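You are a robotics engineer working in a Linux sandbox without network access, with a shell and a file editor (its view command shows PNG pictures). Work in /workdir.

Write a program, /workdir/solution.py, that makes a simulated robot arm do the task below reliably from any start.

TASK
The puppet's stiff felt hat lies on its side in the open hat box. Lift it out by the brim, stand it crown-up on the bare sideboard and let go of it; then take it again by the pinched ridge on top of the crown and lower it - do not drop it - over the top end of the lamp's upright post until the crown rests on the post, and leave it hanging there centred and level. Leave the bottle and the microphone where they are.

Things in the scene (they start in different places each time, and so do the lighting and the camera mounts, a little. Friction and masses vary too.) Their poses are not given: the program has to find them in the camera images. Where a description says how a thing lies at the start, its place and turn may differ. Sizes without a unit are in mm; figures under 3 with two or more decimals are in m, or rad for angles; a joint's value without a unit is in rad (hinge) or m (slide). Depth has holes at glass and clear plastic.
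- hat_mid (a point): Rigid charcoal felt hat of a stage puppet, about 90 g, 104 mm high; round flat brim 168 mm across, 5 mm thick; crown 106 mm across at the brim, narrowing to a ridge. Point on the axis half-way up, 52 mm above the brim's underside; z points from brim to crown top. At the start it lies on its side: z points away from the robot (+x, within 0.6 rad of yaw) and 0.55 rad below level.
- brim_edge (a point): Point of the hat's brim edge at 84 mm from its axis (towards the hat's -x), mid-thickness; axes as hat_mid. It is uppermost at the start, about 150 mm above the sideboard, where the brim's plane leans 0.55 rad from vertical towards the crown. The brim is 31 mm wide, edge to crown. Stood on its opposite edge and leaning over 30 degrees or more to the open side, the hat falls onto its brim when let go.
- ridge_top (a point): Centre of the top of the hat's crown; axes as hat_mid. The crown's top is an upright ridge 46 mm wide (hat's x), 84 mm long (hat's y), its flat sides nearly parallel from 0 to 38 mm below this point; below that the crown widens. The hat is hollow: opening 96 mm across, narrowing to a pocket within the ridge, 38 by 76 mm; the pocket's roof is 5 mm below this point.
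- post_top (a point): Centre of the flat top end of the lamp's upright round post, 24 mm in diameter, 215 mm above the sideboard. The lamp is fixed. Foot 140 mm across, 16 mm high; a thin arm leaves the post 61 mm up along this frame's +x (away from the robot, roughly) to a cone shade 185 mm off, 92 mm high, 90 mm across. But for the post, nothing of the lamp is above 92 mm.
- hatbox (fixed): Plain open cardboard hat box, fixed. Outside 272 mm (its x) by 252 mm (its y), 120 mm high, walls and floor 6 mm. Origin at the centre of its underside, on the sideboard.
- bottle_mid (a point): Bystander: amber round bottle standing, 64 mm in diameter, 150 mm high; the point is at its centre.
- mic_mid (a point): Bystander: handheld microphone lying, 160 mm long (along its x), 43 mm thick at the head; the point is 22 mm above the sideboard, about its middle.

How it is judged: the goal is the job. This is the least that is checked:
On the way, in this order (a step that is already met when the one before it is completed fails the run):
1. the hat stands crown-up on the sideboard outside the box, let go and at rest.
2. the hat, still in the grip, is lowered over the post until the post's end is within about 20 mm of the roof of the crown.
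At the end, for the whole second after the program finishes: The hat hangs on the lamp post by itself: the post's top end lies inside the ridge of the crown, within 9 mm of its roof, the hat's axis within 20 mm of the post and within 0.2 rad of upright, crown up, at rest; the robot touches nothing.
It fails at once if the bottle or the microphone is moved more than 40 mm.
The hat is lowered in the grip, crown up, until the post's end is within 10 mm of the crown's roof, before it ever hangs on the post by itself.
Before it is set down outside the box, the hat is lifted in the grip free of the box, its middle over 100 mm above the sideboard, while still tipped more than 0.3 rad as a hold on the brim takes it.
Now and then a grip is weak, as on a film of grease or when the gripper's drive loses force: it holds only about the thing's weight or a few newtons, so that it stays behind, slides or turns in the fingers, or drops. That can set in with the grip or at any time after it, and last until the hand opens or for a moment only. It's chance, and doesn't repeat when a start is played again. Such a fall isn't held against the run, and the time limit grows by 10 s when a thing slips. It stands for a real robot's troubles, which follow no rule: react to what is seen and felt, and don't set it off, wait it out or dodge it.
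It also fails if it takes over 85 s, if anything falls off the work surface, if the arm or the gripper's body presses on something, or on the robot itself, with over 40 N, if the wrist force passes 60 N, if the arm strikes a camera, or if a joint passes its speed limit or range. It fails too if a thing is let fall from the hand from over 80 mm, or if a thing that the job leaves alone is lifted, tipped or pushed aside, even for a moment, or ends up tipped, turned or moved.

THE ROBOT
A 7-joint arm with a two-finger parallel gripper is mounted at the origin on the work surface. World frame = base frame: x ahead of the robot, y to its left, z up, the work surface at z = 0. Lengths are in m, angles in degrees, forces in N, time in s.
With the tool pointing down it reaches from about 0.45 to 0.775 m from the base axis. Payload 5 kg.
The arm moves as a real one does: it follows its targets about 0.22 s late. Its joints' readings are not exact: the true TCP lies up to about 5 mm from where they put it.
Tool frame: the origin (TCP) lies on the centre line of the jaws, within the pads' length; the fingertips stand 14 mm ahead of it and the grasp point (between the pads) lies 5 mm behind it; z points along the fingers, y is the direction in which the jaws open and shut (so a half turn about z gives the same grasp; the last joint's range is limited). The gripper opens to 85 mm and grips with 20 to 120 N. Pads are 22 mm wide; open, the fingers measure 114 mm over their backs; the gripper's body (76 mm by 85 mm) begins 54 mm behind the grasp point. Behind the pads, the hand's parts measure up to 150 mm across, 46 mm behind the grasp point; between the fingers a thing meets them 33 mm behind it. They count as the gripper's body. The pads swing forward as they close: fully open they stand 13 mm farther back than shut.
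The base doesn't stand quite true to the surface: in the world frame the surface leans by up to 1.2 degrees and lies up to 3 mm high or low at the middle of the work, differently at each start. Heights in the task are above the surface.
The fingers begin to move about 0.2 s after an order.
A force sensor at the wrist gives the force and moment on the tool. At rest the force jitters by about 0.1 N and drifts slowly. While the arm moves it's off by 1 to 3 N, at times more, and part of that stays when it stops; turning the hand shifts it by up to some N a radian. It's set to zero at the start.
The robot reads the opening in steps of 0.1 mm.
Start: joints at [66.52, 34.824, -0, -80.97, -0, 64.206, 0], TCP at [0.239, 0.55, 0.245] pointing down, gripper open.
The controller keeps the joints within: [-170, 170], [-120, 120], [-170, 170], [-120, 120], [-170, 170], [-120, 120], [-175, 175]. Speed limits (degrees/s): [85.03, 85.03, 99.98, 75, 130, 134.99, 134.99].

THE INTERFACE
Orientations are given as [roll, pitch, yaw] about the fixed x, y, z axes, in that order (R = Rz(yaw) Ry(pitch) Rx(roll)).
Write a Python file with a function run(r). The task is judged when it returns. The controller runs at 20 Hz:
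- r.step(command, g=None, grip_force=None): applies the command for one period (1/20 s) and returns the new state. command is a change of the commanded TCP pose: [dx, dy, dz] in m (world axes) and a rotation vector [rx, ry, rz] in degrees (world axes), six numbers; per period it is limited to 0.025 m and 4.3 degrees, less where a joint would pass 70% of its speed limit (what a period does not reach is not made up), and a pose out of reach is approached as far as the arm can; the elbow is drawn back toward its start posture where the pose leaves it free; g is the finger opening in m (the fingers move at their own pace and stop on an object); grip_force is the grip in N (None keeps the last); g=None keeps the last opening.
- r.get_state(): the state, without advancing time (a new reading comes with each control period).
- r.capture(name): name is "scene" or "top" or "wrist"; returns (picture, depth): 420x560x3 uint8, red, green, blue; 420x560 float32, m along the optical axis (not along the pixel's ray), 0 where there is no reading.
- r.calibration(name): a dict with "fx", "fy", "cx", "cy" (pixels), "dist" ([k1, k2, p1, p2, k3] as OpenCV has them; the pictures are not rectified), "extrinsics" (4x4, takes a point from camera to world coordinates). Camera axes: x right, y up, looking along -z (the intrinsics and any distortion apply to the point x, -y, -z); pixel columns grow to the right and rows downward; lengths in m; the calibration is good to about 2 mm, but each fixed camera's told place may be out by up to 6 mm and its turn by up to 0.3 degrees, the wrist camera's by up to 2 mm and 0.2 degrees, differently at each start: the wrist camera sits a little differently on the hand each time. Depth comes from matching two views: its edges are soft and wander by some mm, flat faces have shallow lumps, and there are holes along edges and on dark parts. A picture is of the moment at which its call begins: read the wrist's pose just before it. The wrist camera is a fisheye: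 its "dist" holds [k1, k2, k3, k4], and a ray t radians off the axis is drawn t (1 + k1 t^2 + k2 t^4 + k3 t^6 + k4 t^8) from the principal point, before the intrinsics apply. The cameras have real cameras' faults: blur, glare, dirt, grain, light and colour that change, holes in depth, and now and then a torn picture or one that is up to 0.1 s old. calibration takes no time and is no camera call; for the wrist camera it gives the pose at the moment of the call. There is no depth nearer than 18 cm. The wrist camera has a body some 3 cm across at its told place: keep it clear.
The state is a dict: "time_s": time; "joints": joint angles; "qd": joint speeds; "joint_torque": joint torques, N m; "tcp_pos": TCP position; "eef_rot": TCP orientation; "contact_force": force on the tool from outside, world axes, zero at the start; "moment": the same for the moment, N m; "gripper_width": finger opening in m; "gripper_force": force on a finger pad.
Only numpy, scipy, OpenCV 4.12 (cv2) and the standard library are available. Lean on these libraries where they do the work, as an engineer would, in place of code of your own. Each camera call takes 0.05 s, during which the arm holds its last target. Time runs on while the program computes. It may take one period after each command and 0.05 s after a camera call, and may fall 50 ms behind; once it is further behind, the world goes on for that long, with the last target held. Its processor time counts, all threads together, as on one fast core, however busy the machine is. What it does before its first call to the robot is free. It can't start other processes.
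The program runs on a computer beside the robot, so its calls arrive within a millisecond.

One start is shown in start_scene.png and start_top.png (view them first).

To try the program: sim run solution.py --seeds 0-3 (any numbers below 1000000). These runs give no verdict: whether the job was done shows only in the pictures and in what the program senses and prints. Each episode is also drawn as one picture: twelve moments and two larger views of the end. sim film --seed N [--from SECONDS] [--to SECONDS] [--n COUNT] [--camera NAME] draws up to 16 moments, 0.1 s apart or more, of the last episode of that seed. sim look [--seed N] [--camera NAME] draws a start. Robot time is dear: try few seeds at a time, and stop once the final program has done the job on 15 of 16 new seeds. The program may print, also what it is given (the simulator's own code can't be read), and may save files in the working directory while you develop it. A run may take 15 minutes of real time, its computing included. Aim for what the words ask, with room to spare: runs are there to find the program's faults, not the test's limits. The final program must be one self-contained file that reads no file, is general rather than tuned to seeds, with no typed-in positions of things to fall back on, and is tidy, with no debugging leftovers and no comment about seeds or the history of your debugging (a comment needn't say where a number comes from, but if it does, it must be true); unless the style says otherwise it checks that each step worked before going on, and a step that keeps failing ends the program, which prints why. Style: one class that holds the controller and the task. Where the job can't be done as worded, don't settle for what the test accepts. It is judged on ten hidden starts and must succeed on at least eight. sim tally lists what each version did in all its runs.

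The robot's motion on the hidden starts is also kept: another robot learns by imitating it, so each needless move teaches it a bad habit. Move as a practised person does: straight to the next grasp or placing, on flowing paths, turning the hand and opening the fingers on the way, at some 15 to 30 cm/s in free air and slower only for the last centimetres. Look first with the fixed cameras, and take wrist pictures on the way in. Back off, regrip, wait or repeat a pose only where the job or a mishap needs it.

View /workdir/start_scene.png

View /workdir/start_top.png

```bash
cd /workdir; ls -la; sim --help; nproc; python3 -c "import numpy,scipy,cv2;print(numpy.__version__,scipy.__version__,cv2.__version__)"; pip list 2>/dev/null
```

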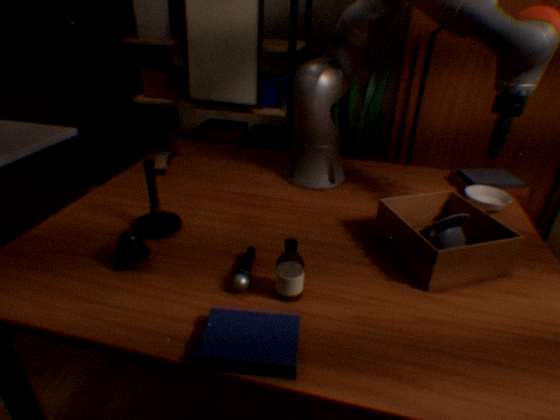

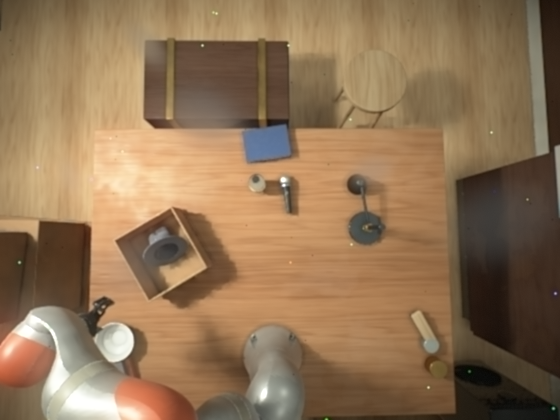

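```text
total 532
drwxr-xr-x  3 agent agent   4096 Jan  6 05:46 .
drwxr-xr-x 23 root  root    4096 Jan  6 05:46 ..
drwxr-xr-x  2 agent agent   4096 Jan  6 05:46 pics
-rw-r--r--  1 agent agent 295555 Jan  1  1970 start_scene.png
-rw-r--r--  1 agent agent 230672 Jan  1  1970 start_top.png
usage: sim [-h] {run,look,film,tally} ...

positional arguments:
  {run,look,film,tally}

options:
  -h, --help            show this help message and exit
4
2.3.5 1.16.1 4.12.0
```

```bash
cd /workdir; for c in run look film tally; do sim $c --help; done; ls pics; sim tally
```

```text
usage: sim run [-h] [--seeds SEEDS] [--film] program

positional arguments:
  program

options:
  -h, --help     show this help message and exit
  --seeds SEEDS
  --film
usage: sim look [-h] [--seed SEED] [--camera CAMERA]

options:
  -h, --help       show this help message and exit
  --seed SEED
  --camera CAMERA
usage: sim film [-h] [--seed SEED] [--from START] [--to STOP] [--n N]
                [--camera CAMERA]

options:
  -h, --help       show this help message and exit
  --seed SEED
  --from START
  --to STOP
  --n N
  --camera CAMERA
usage: sim tally [-h] [program]

positional arguments:
  program

options:
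  -h, --help  show this help message and exit
no runs yet
```

```bash
cd /workdir; for s in 0 1 2 3 4 5 6 7 8 9 10 11; do sim look --seed $s --camera top; done; sim look --seed 0 --camera wrist; ls pics
```

```text
picture: /workdir/pics/look_1.png
picture: /workdir/pics/look_2.png
picture: /workdir/pics/look_3.png
picture: /workdir/pics/look_4.png
picture: /workdir/pics/look_5.png
picture: /workdir/pics/look_6.png
picture: /workdir/pics/look_7.png
picture: /workdir/pics/look_8.png
picture: /workdir/pics/look_9.png
picture: /workdir/pics/look_10.png
picture: /workdir/pics/look_11.png
picture: /workdir/pics/look_12.png
picture: /workdir/pics/look_13.png
look_1.png
look_10.png
look_11.png
look_12.png
look_13.png
look_2.png
look_3.png
look_4.png
look_5.png
look_6.png
look_7.png
look_8.png
look_9.png
```

```bash
cd /workdir; python3 -c "
import cv2,numpy as np
I=[cv2.imread(f'pics/look_{i}.png') for i in range(1,13)]
print(I[0].shape)
I=[cv2.resize(i,(560,420)) for i in I]
cv2.imwrite('m.png',np.vstack([np.hstack(I[k*3:k*3+3]) for k in range(4)]))"
```

View /workdir/m.png

View /workdir/pics/look_13.png

```text
(420, 560, 3)
```

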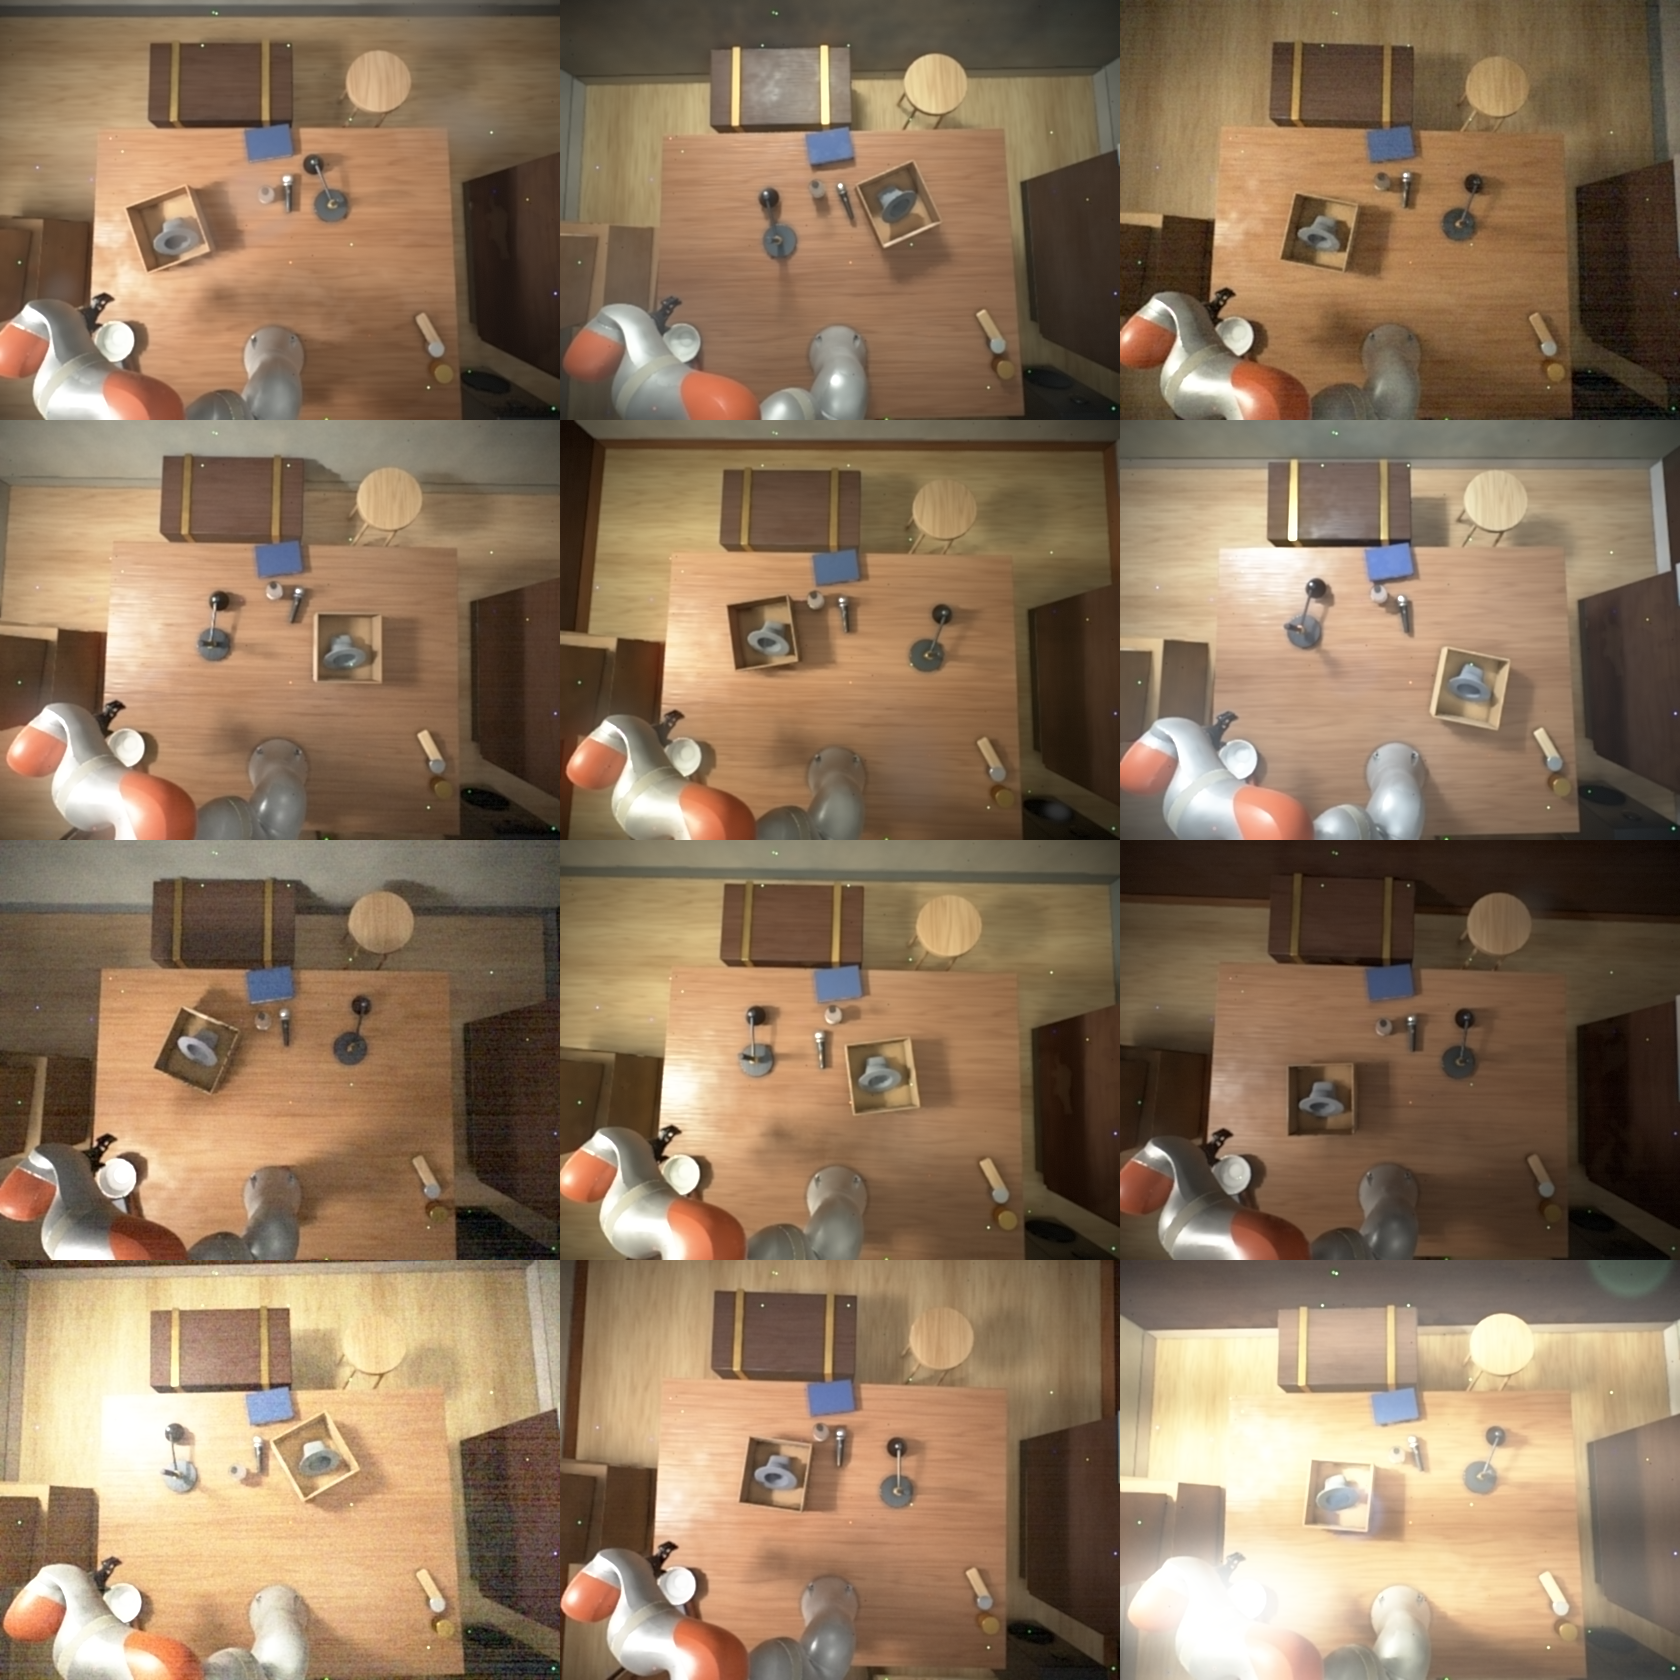

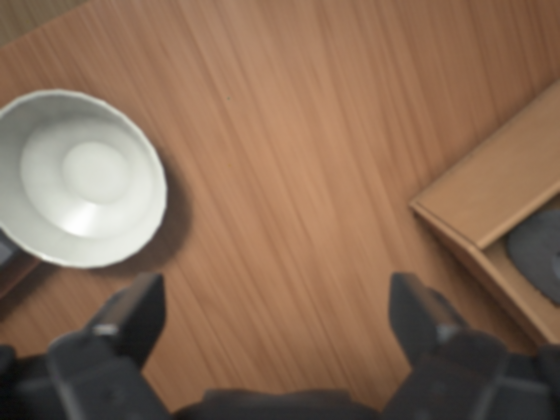

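```bash
cd /workdir; mkdir -p data; cat > probe.py <<'E'
import numpy as np, pickle, time, os
def run(r):
    out={'state':r.get_state()}
    for n in ('top','scene','wrist'):
        c=r.calibration(n)
        out[n]=(c,[r.capture(n) for _ in range(3 if n!='wrist' else 1)])
    print(out['state'])
    for n in ('top','scene','wrist'): print(n,out[n][0])
    k=len(os.listdir('data'))
    pickle.dump(out,open(f'data/p{time.time_ns()}.pkl','wb'))
E
sim run probe.py --seeds 0-0; ls data
```

```text
seed 0: ran (1.65 s)
  peaks (forces smoothed over 0.04 s; joint_speed as a share of its limit): {'wrist_N': 0.04, 'joint_speed': 0.0}
  printed:
    {'time_s': 0.0, 'joints': array([ 6.65203009e+01,  3.48243277e+01,  1.76232866e-04, -8.09703381e+01,
            2.64887680e-06,  6.42054596e+01,  1.79512871e-04]), 'qd': array([-0.0888165 , -0.0300326 , -0.05706677,  0.01516895,  0.03175497,
            0.14483697,  0.01214328]), 'joint_torque': array([-3.06391369e-01, -5.85156946e+01, -6.76756220e-01,  2.37068818e+01,
           -6.53482615e-01,  4.33514737e-02,  1.30928707e-02]), 'tcp_pos': array([0.23904858, 0.55031157, 0.24532195]), 'eef_rot': array([-1.79999897e+02,  1.25425075e-04,  6.65202649e+01]), 'contact_force': array([0., 0., 0.]), 'moment': array([-0.00142449, -0.00092141, -0.00214265]), 'gripper_force': 0.0, 'gripper_width': 0.085426}
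    top {'fx': 305.9816666666667, 'fy': 305.795, 'cx': 280.67833333333334, 'cy': 213.79333333333335, 'dist': array([0., 0., 0., 0., 0.]), 'extrinsics': array([[-0.0073535 ,  0.99681037, -0.07946707,  0.48033071],
           [-0.99993267, -0.0080433 , -0.00836381, -0.04043029],
           [-0.00897631,  0.07940021,  0.9968024 ,  1.28279441],
           [ 0.        ,  0.        ,  0.        ,  1.        ]])}
    scene {'fx': 376.075, 'fy': 375.90000000000003, 'cx': 280.375, 'cy': 209.85, 'dist': array([-0.028 ,  0.0185,  0.    ,  0.    ,  0.    ]), 'extrinsics': array([[-0.24951516, -0.48559042,  0.83782106,  1.35920799],
           [ 0.96819374, -0.14164496,  0.2062464 ,  0.18139597],
           [ 0.01852185,  0.86263471,  0.50548818,  0.62279301],
           [ 0.        ,  0.        ,  0.        ,  1.        ]])}
    wrist {'fx': 370.475, 'fy': 371.40833333333336, 'cx': 279.5, 'cy': 209.5, 'dist': array([ 0.36997,  1.08953, -2.08584,  0.91086]), 'extrinsics': array([[ 9.16859476e-01,  3.84246353e-01,  1.08274841e-01,
             2.69126794e-01],
           [-3.99209629e-01,  8.82076513e-01,  2.50145352e-01,
             6.13478314e-01],
           [ 6.10744558e-04, -2.72572495e-01,  9.62135054e-01,
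             3.73677137e-01],
           [ 0.00000000e+00,  0.00000000e+00,  0.00000000e+00,
             1.00000000e+00]])}
1 run
p1799214521249856926.pkl
```

```bash
cd /workdir; sed -i '/print(/d' probe.py; sed -i 's/    for n in (.top.,.scene.,.wrist.): *$/&/' probe.py; cat probe.py; sim run probe.py --seeds 1-5 | grep seed; cat > view.py <<'E'
import pickle,glob,cv2,numpy as np
def cloud(c,d,fish=False):
    K=np.array([[c['fx'],0,c['cx']],[0,c['fy'],c['cy']],[0,0,1]])
    u,v=np.meshgrid(np.arange(560.),np.arange(420.))
    p=np.stack([u,v],-1).reshape(-1,1,2)
    n=(cv2.fisheye.undistortPoints(p,K,c['dist']) if fish else cv2.undistortPoints(p,K,c['dist'])).reshape(420,560,2)
    P=np.stack([n[...,0]*d,-n[...,1]*d,-d],-1)
    T=c['extrinsics']; return P@T[:3,:3].T+T[:3,3]
def hm(P,d,lo=-0.02,hi=0.24):
    im=cv2.applyColorMap(np.clip((P[...,2]-lo)/(hi-lo)*255,0,255).astype(np.uint8),cv2.COLORMAP_TURBO); im[d==0]=0; return im
if __name__=='__main__':
    F=sorted(glob.glob('data/p*.pkl')); rows=[]
    for f in F[:3]:
        o=pickle.load(open(f,'rb')); row=[]
        for n in ('top','scene','wrist'):
            c,L=o[n]; d=L[0][1]; P=cloud(c,d,n=='wrist'); im=hm(P,d)
            if n=='top': im=cv2.resize(im[110:320,120:400],(560,420),interpolation=cv2.INTER_NEAREST)
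            row.append(im)
        rows.append(np.hstack(row))
    cv2.imwrite('m.png',np.vstack(rows))
E
python3 view.py
```

View /workdir/m.png

```text
import numpy as np, pickle, time, os
def run(r):
    out={'state':r.get_state()}
    for n in ('top','scene','wrist'):
        c=r.calibration(n)
        out[n]=(c,[r.capture(n) for _ in range(3 if n!='wrist' else 1)])
    k=len(os.listdir('data'))
    pickle.dump(out,open(f'data/p{time.time_ns()}.pkl','wb'))
seed 1: ran (1.65 s)
seed 2: ran (1.65 s)
seed 3: ran (1.65 s)
seed 4: ran (1.65 s)
seed 5: ran (1.65 s)
```

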